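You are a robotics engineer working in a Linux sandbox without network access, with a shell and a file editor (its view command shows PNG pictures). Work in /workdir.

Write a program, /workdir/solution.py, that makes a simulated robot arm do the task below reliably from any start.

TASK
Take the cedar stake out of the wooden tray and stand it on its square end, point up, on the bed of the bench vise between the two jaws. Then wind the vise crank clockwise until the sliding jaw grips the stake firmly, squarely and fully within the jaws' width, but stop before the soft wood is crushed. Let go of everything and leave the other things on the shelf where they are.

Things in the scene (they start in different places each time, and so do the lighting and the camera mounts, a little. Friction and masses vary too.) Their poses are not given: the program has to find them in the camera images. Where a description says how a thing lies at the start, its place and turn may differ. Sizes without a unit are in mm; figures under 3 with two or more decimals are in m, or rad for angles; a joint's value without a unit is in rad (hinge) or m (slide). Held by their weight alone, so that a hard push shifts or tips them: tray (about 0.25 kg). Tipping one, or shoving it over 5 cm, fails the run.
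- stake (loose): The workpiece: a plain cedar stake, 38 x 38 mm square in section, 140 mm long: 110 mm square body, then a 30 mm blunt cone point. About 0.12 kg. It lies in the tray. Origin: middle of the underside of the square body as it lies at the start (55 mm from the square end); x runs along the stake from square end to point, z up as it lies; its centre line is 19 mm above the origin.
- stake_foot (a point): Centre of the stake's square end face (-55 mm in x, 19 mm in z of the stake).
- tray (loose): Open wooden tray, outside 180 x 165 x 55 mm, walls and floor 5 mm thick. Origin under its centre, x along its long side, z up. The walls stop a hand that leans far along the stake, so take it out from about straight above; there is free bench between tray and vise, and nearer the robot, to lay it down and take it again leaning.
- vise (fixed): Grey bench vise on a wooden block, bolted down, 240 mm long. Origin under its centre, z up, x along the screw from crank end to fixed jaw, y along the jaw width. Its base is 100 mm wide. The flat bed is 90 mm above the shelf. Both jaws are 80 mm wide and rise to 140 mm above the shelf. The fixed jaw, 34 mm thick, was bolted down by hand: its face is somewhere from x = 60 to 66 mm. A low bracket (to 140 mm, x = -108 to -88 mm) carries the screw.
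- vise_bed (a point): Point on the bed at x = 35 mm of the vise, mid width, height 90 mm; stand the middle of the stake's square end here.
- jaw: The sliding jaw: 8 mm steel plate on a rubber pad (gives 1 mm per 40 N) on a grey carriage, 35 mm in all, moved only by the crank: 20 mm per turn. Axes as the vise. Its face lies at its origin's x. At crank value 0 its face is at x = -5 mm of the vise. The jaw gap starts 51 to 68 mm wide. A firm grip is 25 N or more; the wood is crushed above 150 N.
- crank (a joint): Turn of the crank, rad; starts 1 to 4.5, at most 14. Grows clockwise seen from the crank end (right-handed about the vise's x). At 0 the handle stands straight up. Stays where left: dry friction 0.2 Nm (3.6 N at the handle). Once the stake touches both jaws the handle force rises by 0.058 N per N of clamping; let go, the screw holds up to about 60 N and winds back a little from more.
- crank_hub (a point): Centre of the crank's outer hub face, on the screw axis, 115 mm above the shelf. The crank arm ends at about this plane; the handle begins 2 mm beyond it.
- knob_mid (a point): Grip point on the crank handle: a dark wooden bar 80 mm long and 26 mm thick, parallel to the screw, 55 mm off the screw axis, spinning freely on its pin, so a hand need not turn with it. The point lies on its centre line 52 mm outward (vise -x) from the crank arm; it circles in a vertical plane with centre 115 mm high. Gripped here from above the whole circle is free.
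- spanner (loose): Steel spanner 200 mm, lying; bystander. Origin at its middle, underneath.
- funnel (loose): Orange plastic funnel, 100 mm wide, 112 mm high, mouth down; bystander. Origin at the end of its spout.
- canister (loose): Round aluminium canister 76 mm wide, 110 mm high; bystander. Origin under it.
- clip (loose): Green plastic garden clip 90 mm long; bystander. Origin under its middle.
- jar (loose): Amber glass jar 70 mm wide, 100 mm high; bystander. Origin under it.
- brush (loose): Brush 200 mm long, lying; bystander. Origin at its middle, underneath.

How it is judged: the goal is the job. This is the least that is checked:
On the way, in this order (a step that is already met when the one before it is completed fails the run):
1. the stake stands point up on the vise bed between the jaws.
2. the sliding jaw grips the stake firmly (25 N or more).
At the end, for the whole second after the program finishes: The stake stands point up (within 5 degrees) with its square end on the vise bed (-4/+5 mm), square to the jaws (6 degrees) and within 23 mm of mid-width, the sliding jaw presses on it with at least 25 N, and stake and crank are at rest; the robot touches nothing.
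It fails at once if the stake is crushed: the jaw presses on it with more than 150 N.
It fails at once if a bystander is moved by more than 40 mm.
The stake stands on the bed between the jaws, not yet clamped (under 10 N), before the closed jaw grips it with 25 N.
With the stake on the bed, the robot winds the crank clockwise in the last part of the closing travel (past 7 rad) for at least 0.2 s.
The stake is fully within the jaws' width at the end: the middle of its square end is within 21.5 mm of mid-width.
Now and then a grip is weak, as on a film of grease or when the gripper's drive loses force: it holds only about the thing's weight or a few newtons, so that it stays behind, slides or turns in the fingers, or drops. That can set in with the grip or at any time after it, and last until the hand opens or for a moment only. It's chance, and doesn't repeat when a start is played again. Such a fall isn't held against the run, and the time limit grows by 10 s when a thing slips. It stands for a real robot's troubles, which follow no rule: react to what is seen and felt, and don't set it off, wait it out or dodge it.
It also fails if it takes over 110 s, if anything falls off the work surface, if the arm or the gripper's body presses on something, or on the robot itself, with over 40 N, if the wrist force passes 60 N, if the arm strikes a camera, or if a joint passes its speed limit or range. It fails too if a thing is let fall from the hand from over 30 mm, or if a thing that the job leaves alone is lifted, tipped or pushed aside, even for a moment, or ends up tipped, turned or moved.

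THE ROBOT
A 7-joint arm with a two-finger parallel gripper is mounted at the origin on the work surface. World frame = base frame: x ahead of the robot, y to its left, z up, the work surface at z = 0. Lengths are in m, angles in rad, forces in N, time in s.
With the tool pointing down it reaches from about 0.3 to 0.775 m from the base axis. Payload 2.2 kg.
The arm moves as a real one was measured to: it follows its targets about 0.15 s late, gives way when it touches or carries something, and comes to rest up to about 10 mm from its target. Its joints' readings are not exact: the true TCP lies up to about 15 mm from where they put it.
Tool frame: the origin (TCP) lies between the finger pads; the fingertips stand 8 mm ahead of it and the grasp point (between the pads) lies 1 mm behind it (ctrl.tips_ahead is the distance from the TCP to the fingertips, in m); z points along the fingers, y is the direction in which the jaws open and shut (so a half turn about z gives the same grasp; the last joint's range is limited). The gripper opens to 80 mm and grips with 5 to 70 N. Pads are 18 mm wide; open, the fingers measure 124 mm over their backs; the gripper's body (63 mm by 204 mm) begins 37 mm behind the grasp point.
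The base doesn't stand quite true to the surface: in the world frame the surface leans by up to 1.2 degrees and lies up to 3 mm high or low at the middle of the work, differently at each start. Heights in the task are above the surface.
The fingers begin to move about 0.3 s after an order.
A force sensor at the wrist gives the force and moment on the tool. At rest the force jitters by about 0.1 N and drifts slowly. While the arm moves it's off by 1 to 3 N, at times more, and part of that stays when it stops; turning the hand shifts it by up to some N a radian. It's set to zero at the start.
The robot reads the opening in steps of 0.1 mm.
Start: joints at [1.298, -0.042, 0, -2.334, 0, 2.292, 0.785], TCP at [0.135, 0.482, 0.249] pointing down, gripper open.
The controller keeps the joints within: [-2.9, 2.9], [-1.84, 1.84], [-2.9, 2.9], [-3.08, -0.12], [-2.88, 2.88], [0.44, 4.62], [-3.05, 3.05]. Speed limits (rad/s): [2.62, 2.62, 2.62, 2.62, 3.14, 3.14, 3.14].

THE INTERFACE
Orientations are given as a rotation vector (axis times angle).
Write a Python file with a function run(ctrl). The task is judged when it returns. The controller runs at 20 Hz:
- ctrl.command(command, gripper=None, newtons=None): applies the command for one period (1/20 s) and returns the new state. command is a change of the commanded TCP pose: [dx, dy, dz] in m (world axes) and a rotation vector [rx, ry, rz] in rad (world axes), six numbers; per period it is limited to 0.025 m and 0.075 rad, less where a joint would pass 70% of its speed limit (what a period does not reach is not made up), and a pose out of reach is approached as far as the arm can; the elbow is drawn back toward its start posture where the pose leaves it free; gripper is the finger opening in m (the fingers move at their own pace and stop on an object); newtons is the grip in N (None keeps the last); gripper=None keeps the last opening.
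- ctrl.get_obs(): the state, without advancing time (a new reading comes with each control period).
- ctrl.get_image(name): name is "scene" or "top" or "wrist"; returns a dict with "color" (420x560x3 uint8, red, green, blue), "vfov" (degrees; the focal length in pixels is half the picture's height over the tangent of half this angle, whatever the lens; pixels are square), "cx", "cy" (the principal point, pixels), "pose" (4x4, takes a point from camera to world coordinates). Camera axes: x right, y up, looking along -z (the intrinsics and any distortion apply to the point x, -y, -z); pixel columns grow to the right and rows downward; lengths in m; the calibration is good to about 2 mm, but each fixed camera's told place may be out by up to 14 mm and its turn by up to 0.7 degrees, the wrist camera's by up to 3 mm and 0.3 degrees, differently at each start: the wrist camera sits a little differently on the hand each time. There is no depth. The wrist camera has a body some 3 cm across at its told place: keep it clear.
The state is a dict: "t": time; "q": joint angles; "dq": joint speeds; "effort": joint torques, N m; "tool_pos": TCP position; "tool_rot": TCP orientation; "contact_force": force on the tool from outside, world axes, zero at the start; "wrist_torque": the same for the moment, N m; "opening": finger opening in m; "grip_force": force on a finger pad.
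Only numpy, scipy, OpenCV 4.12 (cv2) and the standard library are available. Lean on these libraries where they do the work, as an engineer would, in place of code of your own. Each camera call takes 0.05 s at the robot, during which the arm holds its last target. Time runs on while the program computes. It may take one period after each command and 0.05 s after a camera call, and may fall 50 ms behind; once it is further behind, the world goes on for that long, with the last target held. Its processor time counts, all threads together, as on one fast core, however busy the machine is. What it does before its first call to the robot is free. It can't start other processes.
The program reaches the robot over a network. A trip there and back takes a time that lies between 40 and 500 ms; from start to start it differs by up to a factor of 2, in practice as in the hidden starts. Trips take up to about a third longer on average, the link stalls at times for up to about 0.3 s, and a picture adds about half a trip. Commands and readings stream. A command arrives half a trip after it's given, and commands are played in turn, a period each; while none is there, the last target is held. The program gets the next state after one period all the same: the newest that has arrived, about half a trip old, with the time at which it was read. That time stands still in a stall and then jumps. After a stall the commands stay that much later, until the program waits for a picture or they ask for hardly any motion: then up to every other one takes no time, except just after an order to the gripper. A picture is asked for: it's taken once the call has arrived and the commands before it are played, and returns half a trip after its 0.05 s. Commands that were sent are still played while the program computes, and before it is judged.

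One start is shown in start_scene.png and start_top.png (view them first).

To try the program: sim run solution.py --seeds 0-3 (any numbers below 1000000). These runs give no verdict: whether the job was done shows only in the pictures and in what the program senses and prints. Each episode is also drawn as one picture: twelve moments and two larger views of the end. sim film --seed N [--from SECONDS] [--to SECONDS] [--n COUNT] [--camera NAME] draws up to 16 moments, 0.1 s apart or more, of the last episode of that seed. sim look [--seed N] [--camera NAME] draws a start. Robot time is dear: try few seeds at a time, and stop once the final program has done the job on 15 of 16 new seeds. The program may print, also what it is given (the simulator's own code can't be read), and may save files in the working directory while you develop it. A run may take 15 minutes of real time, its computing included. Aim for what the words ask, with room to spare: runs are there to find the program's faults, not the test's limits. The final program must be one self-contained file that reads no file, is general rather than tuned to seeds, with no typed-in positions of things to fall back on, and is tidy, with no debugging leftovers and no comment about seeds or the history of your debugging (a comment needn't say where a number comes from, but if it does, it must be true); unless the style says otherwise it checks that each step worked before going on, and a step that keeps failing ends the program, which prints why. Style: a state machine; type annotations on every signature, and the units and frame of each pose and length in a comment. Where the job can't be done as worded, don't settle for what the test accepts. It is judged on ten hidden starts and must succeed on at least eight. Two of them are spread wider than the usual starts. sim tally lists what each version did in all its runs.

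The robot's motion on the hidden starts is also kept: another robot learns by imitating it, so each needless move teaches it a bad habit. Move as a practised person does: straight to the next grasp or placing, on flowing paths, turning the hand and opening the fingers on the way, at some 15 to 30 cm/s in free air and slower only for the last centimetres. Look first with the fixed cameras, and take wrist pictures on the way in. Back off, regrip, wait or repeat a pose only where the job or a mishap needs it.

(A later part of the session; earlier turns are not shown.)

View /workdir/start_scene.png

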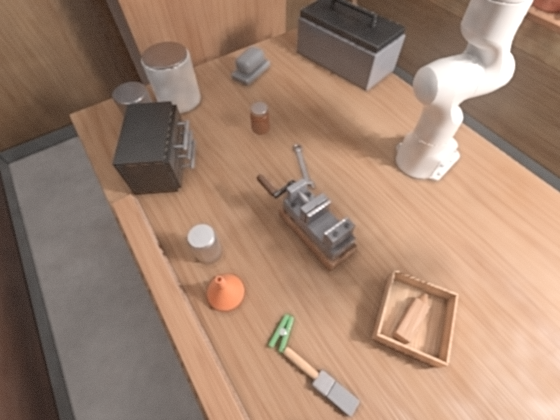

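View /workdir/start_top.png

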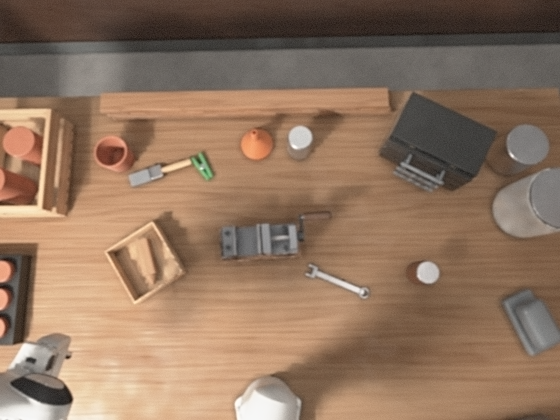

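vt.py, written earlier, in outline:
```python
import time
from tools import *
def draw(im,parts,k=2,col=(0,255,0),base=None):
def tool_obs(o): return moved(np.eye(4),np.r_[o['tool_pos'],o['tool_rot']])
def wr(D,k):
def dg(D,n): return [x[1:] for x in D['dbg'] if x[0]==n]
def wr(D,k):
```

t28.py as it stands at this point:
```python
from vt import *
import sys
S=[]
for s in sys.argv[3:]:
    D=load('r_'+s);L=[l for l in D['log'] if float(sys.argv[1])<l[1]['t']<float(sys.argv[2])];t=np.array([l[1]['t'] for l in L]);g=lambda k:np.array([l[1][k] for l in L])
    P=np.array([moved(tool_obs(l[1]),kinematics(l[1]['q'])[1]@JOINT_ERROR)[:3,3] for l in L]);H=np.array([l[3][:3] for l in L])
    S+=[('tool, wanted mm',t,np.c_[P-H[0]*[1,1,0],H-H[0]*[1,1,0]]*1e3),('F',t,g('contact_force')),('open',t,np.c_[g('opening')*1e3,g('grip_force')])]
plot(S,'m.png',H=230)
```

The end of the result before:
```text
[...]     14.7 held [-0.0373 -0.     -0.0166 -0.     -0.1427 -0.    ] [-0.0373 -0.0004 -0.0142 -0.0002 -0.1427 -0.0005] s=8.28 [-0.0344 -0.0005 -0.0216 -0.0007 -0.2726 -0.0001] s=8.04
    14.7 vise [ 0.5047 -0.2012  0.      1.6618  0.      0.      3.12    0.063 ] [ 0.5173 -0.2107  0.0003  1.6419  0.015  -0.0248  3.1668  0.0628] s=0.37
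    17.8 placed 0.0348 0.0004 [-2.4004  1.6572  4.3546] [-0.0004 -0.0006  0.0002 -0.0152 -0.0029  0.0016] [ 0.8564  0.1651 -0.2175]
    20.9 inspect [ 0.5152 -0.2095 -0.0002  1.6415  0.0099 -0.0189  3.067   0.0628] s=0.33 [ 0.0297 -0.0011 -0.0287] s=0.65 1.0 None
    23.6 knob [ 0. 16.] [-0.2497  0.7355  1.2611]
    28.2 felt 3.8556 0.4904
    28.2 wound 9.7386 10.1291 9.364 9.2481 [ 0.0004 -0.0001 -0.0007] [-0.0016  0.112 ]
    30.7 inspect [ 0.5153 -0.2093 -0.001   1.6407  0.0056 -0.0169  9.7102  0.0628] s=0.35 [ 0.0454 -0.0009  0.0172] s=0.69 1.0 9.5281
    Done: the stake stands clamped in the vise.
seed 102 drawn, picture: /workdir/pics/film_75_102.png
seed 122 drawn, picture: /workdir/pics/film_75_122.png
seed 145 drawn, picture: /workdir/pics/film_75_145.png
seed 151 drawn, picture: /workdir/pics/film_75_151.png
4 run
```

```bash
cd /workdir && cat > t35.py <<'E'
from vt import *
import sys
D=load('r_'+sys.argv[1]);O=[]
for i,(a,b,*_) in enumerate(dg(D,'inspect')[:4]):
    im,v,tool,fp=wr(D,3+i);O.append(draw(im,join(vise_parts(a[0],v.eye),stake_parts(standing(a[0],*b[0]),v.eye),fp),2))
cv2.imwrite('m2.png',grid(O,2))
E
python3 t35.py 102; python3 t28.py 15 31 102
```

View /workdir/m2.png

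View /workdir/m.png

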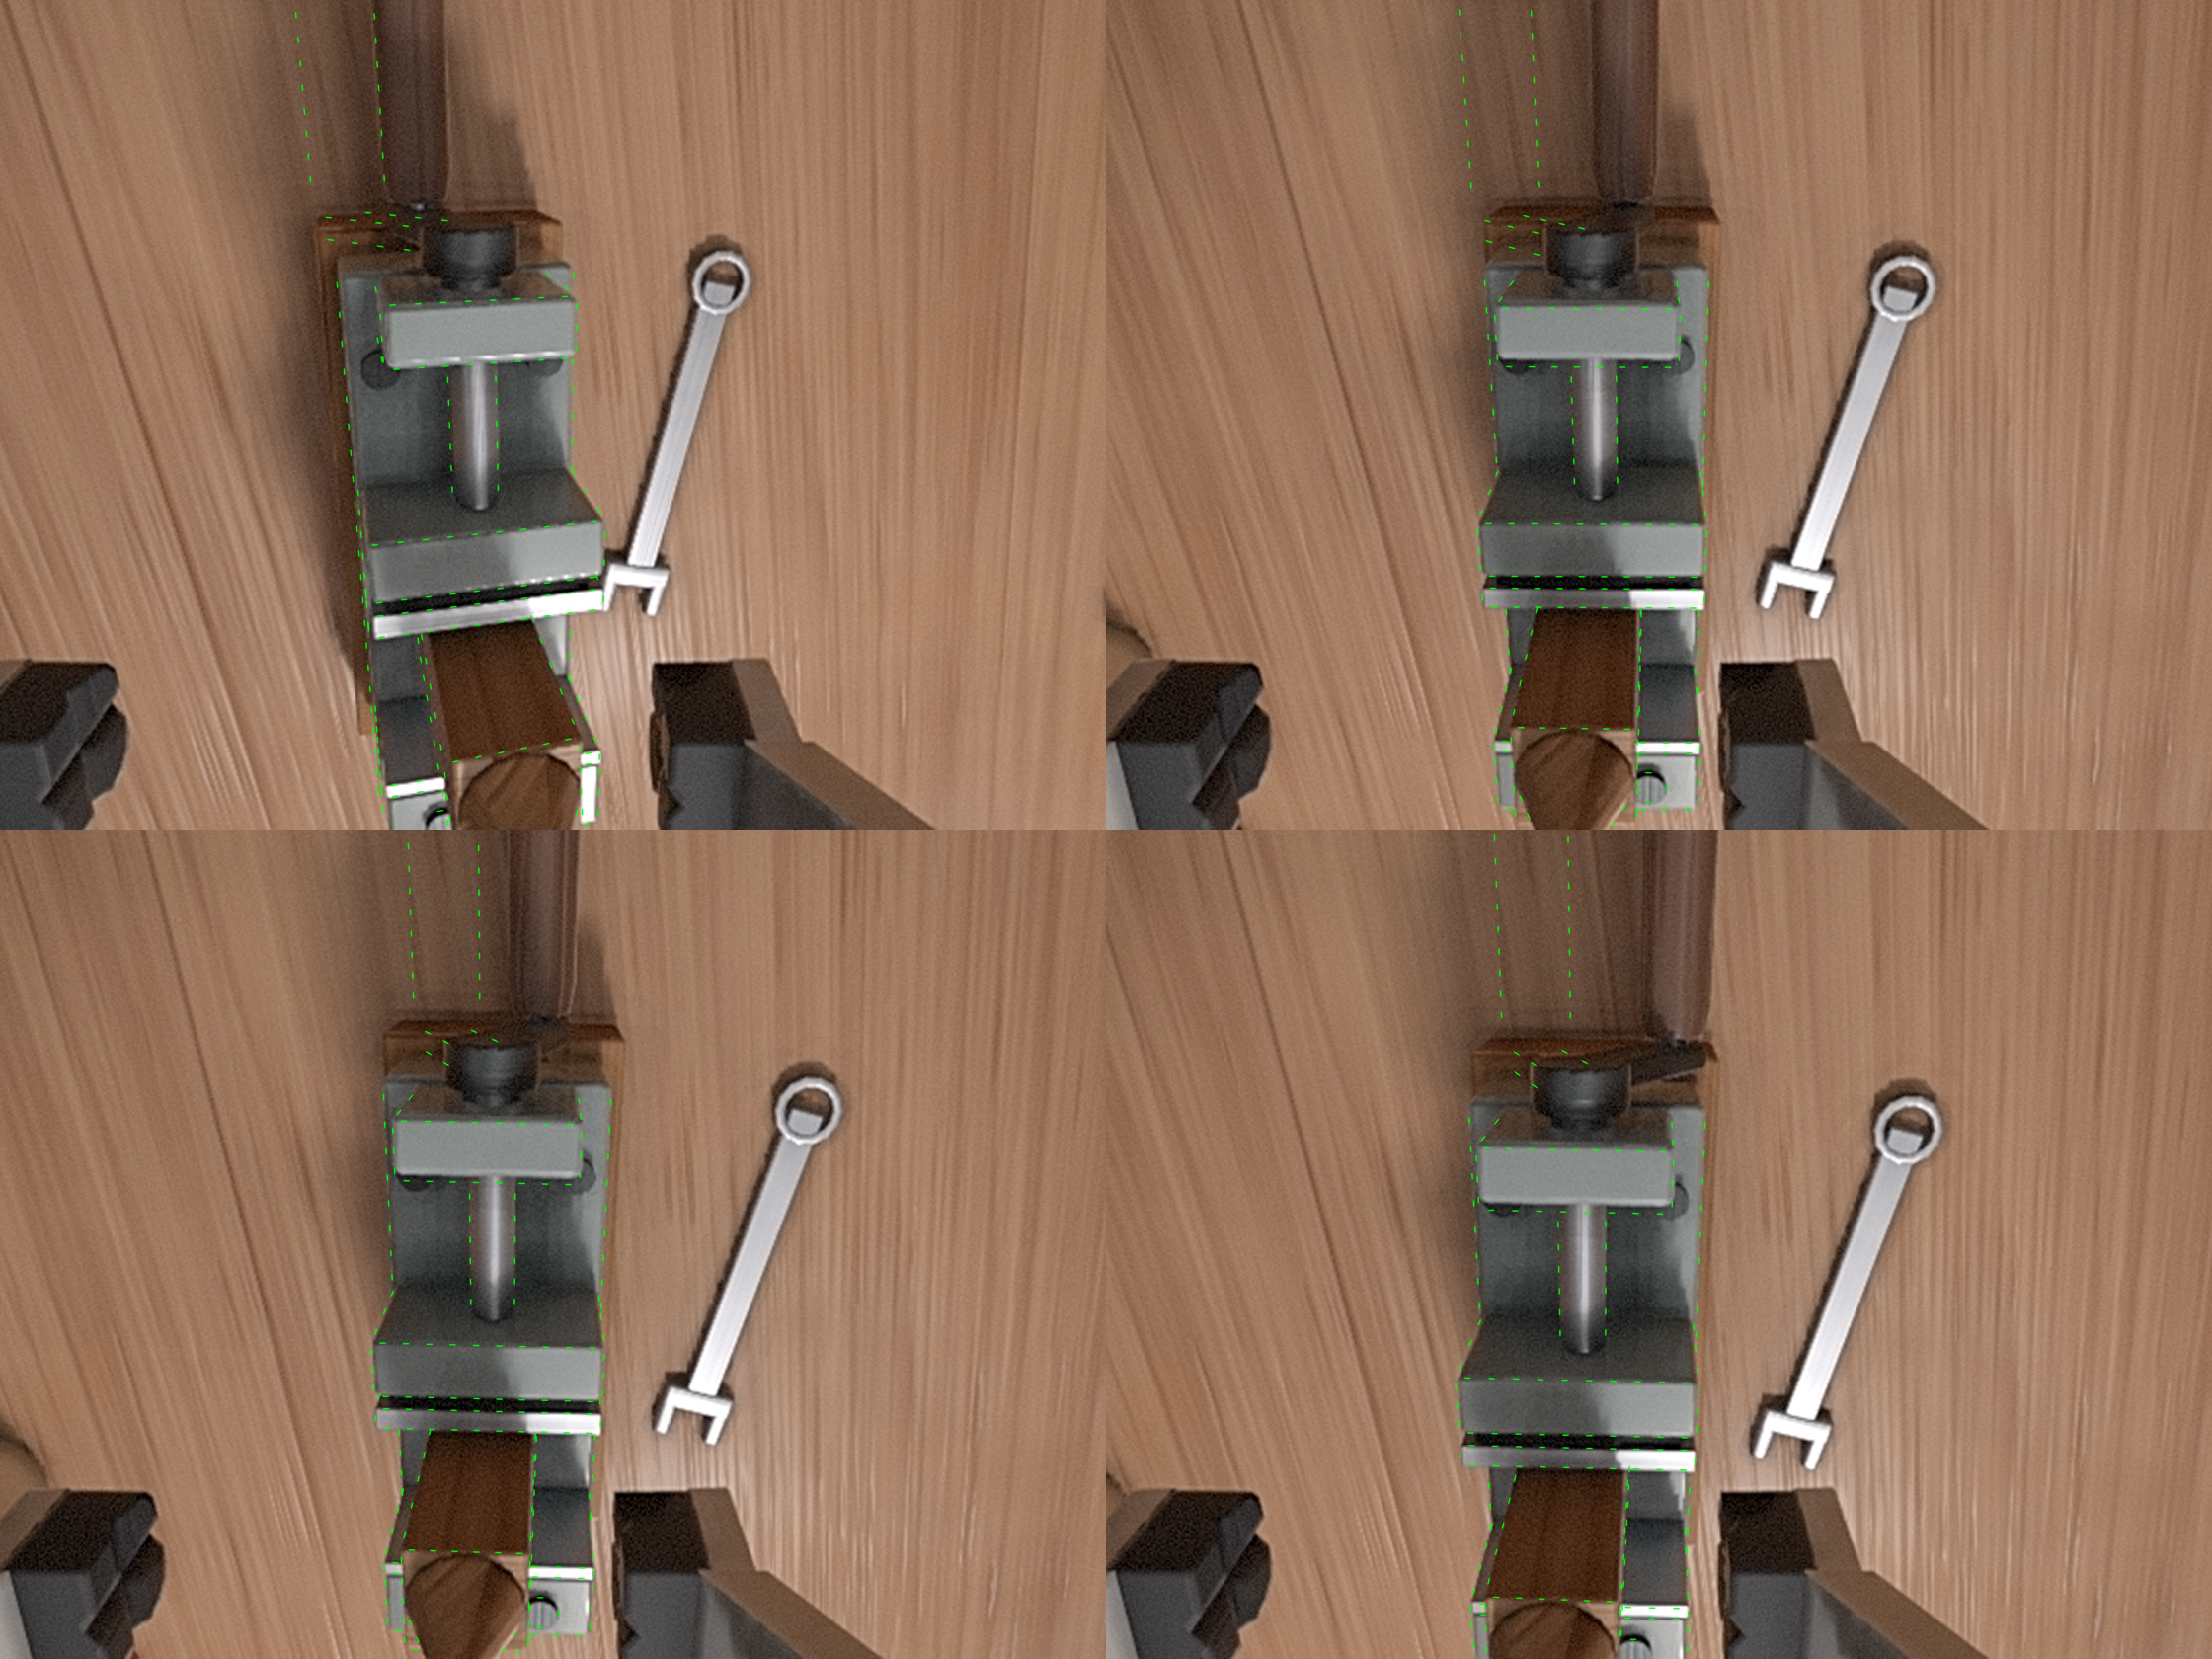

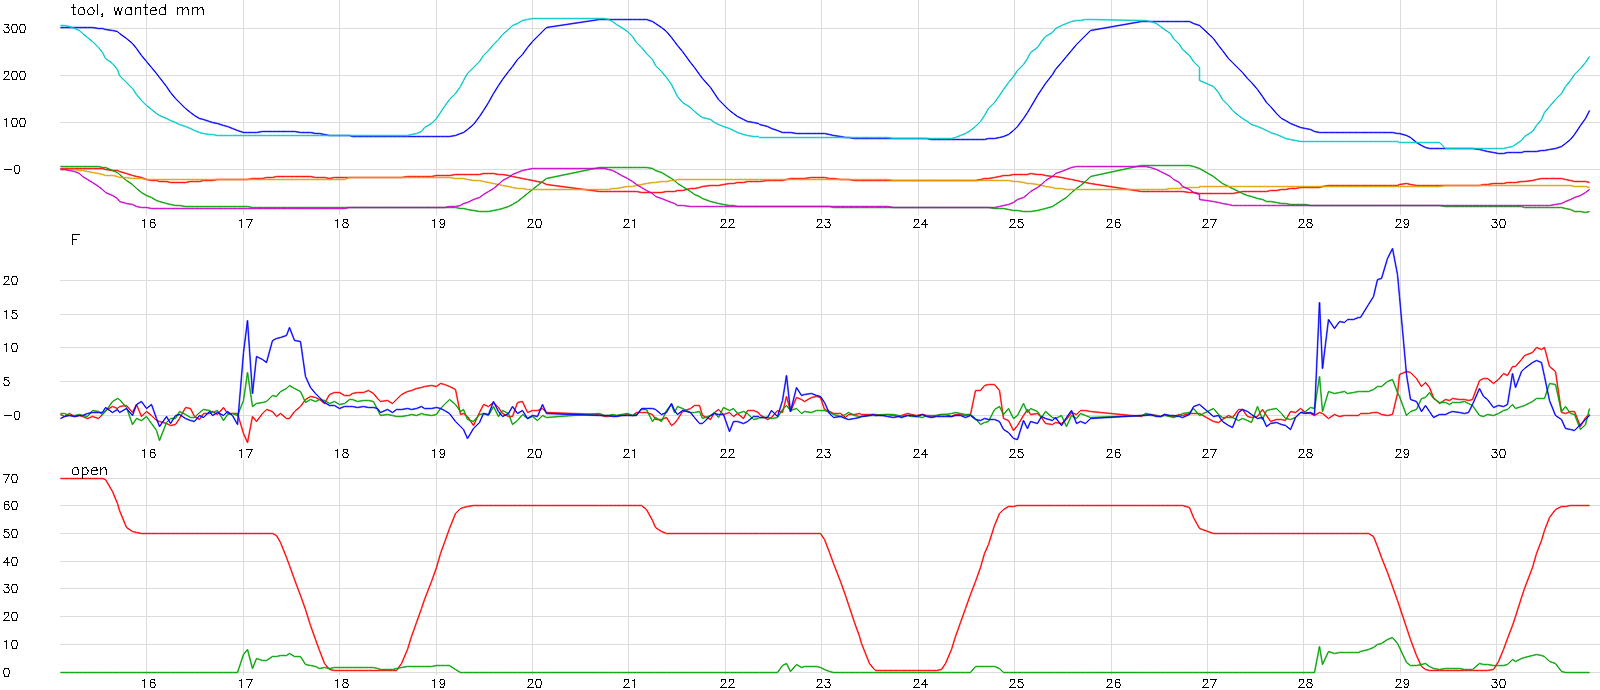

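```bash
cd /workdir && cat > t36.py <<'E'
from vt import *
import glob
def fv(view,p,blocking,spread):
    body=lambda p,e:join(body_parts(p,e),blocking)
    p=fit(view,body,p,[spread,spread,.008,2*spread,0,0,0.2,0]).p
    p=fit(view,body,p,[.003,.003,.003,.01,.012,.012,.35,.0015]).p
    jaw=p[6];hide=join(blank(body_parts(p,view.eye)),blocking)
    A=jaw+np.arange(-.9,.91,.05);E=np.array([evidence(view,join(hide,crank_parts(np.r_[p[:6],a],view.eye))) for a in A])
    k=(E-1.0*((A-jaw)/.4)**2).argmax()
    return jaw,A[k],E[k],np.sort(E[abs(A-A[k])>.2])[-1]
for s in list(range(22))+[24,25,102,122,145,151]:
    D=load(f'r_{s}');W=[x for x in D['im'] if x[1]=='wrist']
    if not dg(D,'inspect'):continue
    k=[i for i,w in enumerate(W) if .036<w[3]['opening']<.04]
    if not k:continue
    k=k[-1];V0,(V1,_)=dg(D,'vise')[-1];H=dg(D,'held')[-1][1][0];I=dg(D,'inspect')[0][0][0];out=[];t=time.time()
    for d in (0,.6,-.6):
        im,v,tool,fp=wr(D,k);a=fv(v,V0+np.eye(8)[6]*d,blank(join(stake_parts(tool@FINGERS_DOWN@pose_of(H),v.eye),fp)),.012)
        im,v,tool,fp=wr(D,k+1);b=fv(v,V1+np.eye(8)[6]*d,join(blank(stake_parts(standing(V1,.035),v.eye)),fp),.007)
        out.append('%5.2f %5.2f (%3.1f %4.1f) / %5.2f %5.2f (%4.1f %4.1f) |'%(a[0]-I[6],a[1]-I[6],*a[2:],b[0]-I[6],b[1]-I[6],*b[2:]))
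    print('%3d %.2f %5.2f|'%(s,I[6],V0[6]-I[6]),*out,round((time.time()-t)/6,2))
E
python3 t36.py
```

```text
  0 3.98 -0.02|  0.03  0.03 (3.0  0.4) / -0.03  0.02 ( 8.7  0.3) |  0.54  0.04 (2.2  0.4) / -0.00 -0.00 ( 9.7  0.4) | -0.12  0.03 (2.9  0.3) / -0.08  0.02 ( 8.9  0.6) | 0.06
  1 2.13  0.03| -0.31  0.04 (2.2  0.3) / -0.11 -0.01 ( 7.6  1.5) |  0.10  0.05 (2.3  0.4) / -0.08  0.02 ( 7.6  1.3) | -0.44 -0.04 (2.0 -0.0) / -0.15  0.00 ( 7.6  1.7) | 0.06
  2 2.51  0.01| -0.11 -0.01 (1.6  0.8) /  0.07 -0.03 ( 6.1  0.1) | -0.04  0.06 (1.8  1.0) /  0.20 -0.00 ( 7.8  0.3) | -0.16 -0.01 (1.6  0.6) /  0.03 -0.02 ( 6.9  0.3) | 0.06
  3 2.51  0.01| -0.03  0.02 (2.6  0.9) /  0.10  0.00 ( 9.5  0.1) |  0.01  0.01 (2.6  0.9) /  0.22  0.02 ( 8.2  0.4) | -0.09  0.01 (2.7  0.9) /  0.08 -0.02 ( 8.2  0.4) | 0.06
  4 4.19  0.13|  0.04  0.04 (1.9  0.3) /  0.09 -0.01 ( 8.3  0.1) |  0.10  0.00 (1.7  0.3) /  0.27  0.02 ( 8.0  1.5) | -0.02  0.03 (2.0  0.3) /  0.06  0.01 ( 8.0 -0.1) | 0.06
  5 1.76 -0.20| -0.21 -0.01 (3.7  1.0) /  0.03  0.03 (10.1  4.0) |  0.28  0.03 (3.9  1.4) /  0.12 -0.03 (10.6  4.0) | -0.35  0.00 (3.8  1.1) / -0.01 -0.01 (10.1  4.5) | 0.06
  6 1.01 -0.05| -0.42 -0.02 (3.5  0.4) / -0.05 -0.00 ( 6.7  4.3) |  0.05 -0.00 (3.8  0.3) /  0.05  0.05 ( 7.1  4.3) | -0.48 -0.03 (3.5  0.5) / -0.07  0.08 ( 7.3  4.2) | 0.06
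  7 1.22 -0.02|  0.04 -0.01 (3.1  0.9) /  0.16  0.06 (12.8  7.0) |  0.11  0.01 (3.3  1.0) /  0.20  0.10 (12.6  7.4) | -0.04  0.01 (3.2  0.9) /  0.13  0.08 (12.5  6.2) | 0.06
  8 1.69 -0.25|  0.31 -0.04 (6.0  3.2) /  0.08 -0.02 (11.9  7.6) |  0.38 -0.02 (6.0  3.5) /  0.14  0.09 (11.8 11.6) | -0.06 -0.01 (6.0  3.6) / -0.26  0.09 (11.8  7.3) | 0.06
  9 1.03  0.05| -0.20 -0.05 (4.7  0.2) / -0.02 -0.02 (10.7  1.1) |  0.17 -0.03 (4.9  0.0) /  0.01  0.01 (11.1  1.0) | -0.27 -0.07 (4.8  0.2) / -0.04  0.01 (11.0  1.0) | 0.06
 10 4.41  0.15| -0.15 -0.00 (5.4  0.6) /  0.14 -0.01 (11.0  4.1) |  0.26  0.01 (4.8  0.8) /  0.32  0.02 (10.1  4.0) | -0.20 -0.00 (5.4  0.5) /  0.12  0.02 (10.5  3.9) | 0.06
 11 1.30 -0.10|  0.06  0.01 (4.7  1.9) /  0.08 -0.02 ( 8.9  2.7) |  0.14  0.04 (4.5  1.6) /  0.14 -0.01 ( 9.1  2.9) | -0.02  0.03 (5.0  2.1) /  0.05 -0.00 ( 9.7  2.8) | 0.06
 12 2.70  0.06| -0.27  0.03 (1.6  0.6) / -0.08 -0.03 ( 5.7 -0.1) |  0.18  0.03 (1.5  1.0) / -0.03  0.02 ( 6.0  0.4) | -0.35  0.05 (1.8  0.8) / -0.09  0.01 ( 6.5  0.4) | 0.06
 13 2.31 -0.15|  0.17  0.02 (2.6  0.5) / -0.01 -0.01 (10.1  2.0) |  0.22 -0.03 (3.2  0.5) / -0.00 -0.00 ( 9.3  1.8) | -0.27 -0.02 (2.3  0.3) / -0.04  0.01 ( 9.9  1.7) | 0.06
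 15 3.92  0.04| -0.12 -0.02 (2.1  0.4) / -0.19  0.01 ( 6.4 -0.2) | -0.06 -0.01 (2.4  0.4) / -0.06 -0.01 ( 7.3  0.2) | -0.20  0.00 (3.0  0.1) / -0.26 -0.01 ( 6.9 -0.3) | 0.06
 16 1.56 -0.00| -0.13 -0.03 (4.3  2.0) / -0.04 -0.04 ( 9.2  4.7) | -0.06 -0.01 (4.1  1.9) /  0.00 -0.05 ( 9.5  4.9) | -0.18 -0.03 (4.3  2.0) / -0.07 -0.02 ( 9.1  4.4) | 0.06
 17 1.33 -0.01| -0.49 -0.04 (3.2  1.5) / -0.07 -0.07 (11.3 10.3) | -0.04 -0.04 (3.2  1.1) /  0.04  0.04 (10.9  7.3) | -0.54 -0.04 (3.3  1.5) / -0.09 -0.04 (11.3  8.2) | 0.06
 18 2.20 -0.04|  0.12 -0.03 (3.4  0.6) / -0.07 -0.02 ( 8.8  0.7) |  0.19 -0.01 (3.0  0.5) / -0.04  0.01 ( 9.3  0.8) | -0.32 -0.02 (2.8  0.3) / -0.09  0.01 ( 9.3  0.7) | 0.06
 19 2.46 -0.06| -0.00 -0.00 (1.9  1.1) /  0.01  0.01 ( 5.5 -0.6) |  0.17  0.02 (1.9  0.7) /  0.13 -0.02 ( 6.3 -0.3) | -0.48 -0.03 (1.8  0.9) / -0.09  0.01 ( 5.3 -0.4) | 0.06
 20 1.15 -0.07|  0.33 -0.02 (5.2  2.0) /  0.00  0.00 (10.9  2.7) |  0.37  0.02 (4.8  1.5) /  0.03 -0.02 (11.3  2.8) |  0.02  0.02 (4.9  2.0) / -0.02 -0.02 (11.4  2.8) | 0.06
 21 3.50 -0.02|  0.39  0.49 (0.2  0.2) /  0.14 -0.01 ( 7.1  0.8) |  0.45  0.50 (0.2  0.2) /  0.18 -0.02 ( 6.1  0.8) | -0.09 -0.04 (0.2  0.1) /  0.04 -0.01 ( 7.1  0.7) | 0.06
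 25 2.23 -0.07| -0.27  0.03 (2.6  0.9) / -0.08  0.02 ( 7.9  1.3) |  0.17  0.02 (2.5  1.1) / -0.05  0.00 ( 8.1  1.3) | -0.38  0.02 (2.8  0.7) / -0.10 -0.00 ( 8.0  1.4) | 0.06
102 2.45  0.07|  0.06  0.16 (-0.2  0.1) /  0.27  0.47 ( 3.3  0.5) |  0.11  0.16 (-0.2  0.1) /  0.57  0.52 ( 3.7  0.5) |  0.02  0.17 (-0.1  0.1) /  0.36  0.51 ( 4.4  0.2) | 0.06
122 3.22  0.02|  0.40  0.50 (0.7  0.1) / -0.04  0.01 ( 3.0 -0.1) |  0.53  0.48 (0.8  0.0) /  0.01  0.01 ( 3.0 -0.1) |  0.09  0.09 (0.0  0.8) / -0.07 -0.02 ( 2.9 -0.3) | 0.06
145 2.00 -0.08| -0.09  0.01 (3.5  0.2) /  0.03 -0.02 ( 8.4  4.0) | -0.02 -0.02 (3.5  0.5) /  0.08 -0.02 ( 8.8  4.2) | -0.15  0.00 (3.4  0.2) /  0.02  0.02 ( 8.8  3.2) | 0.06
151 3.07  0.05|  0.16  0.16 (0.0  0.1) /  0.10  0.00 ( 5.0  0.5) |  0.23  0.23 (0.0  0.1) /  0.14 -0.01 ( 4.9  0.6) |  0.09  0.09 (0.0  0.0) /  0.06  0.01 ( 4.3 -0.0) | 0.06
```

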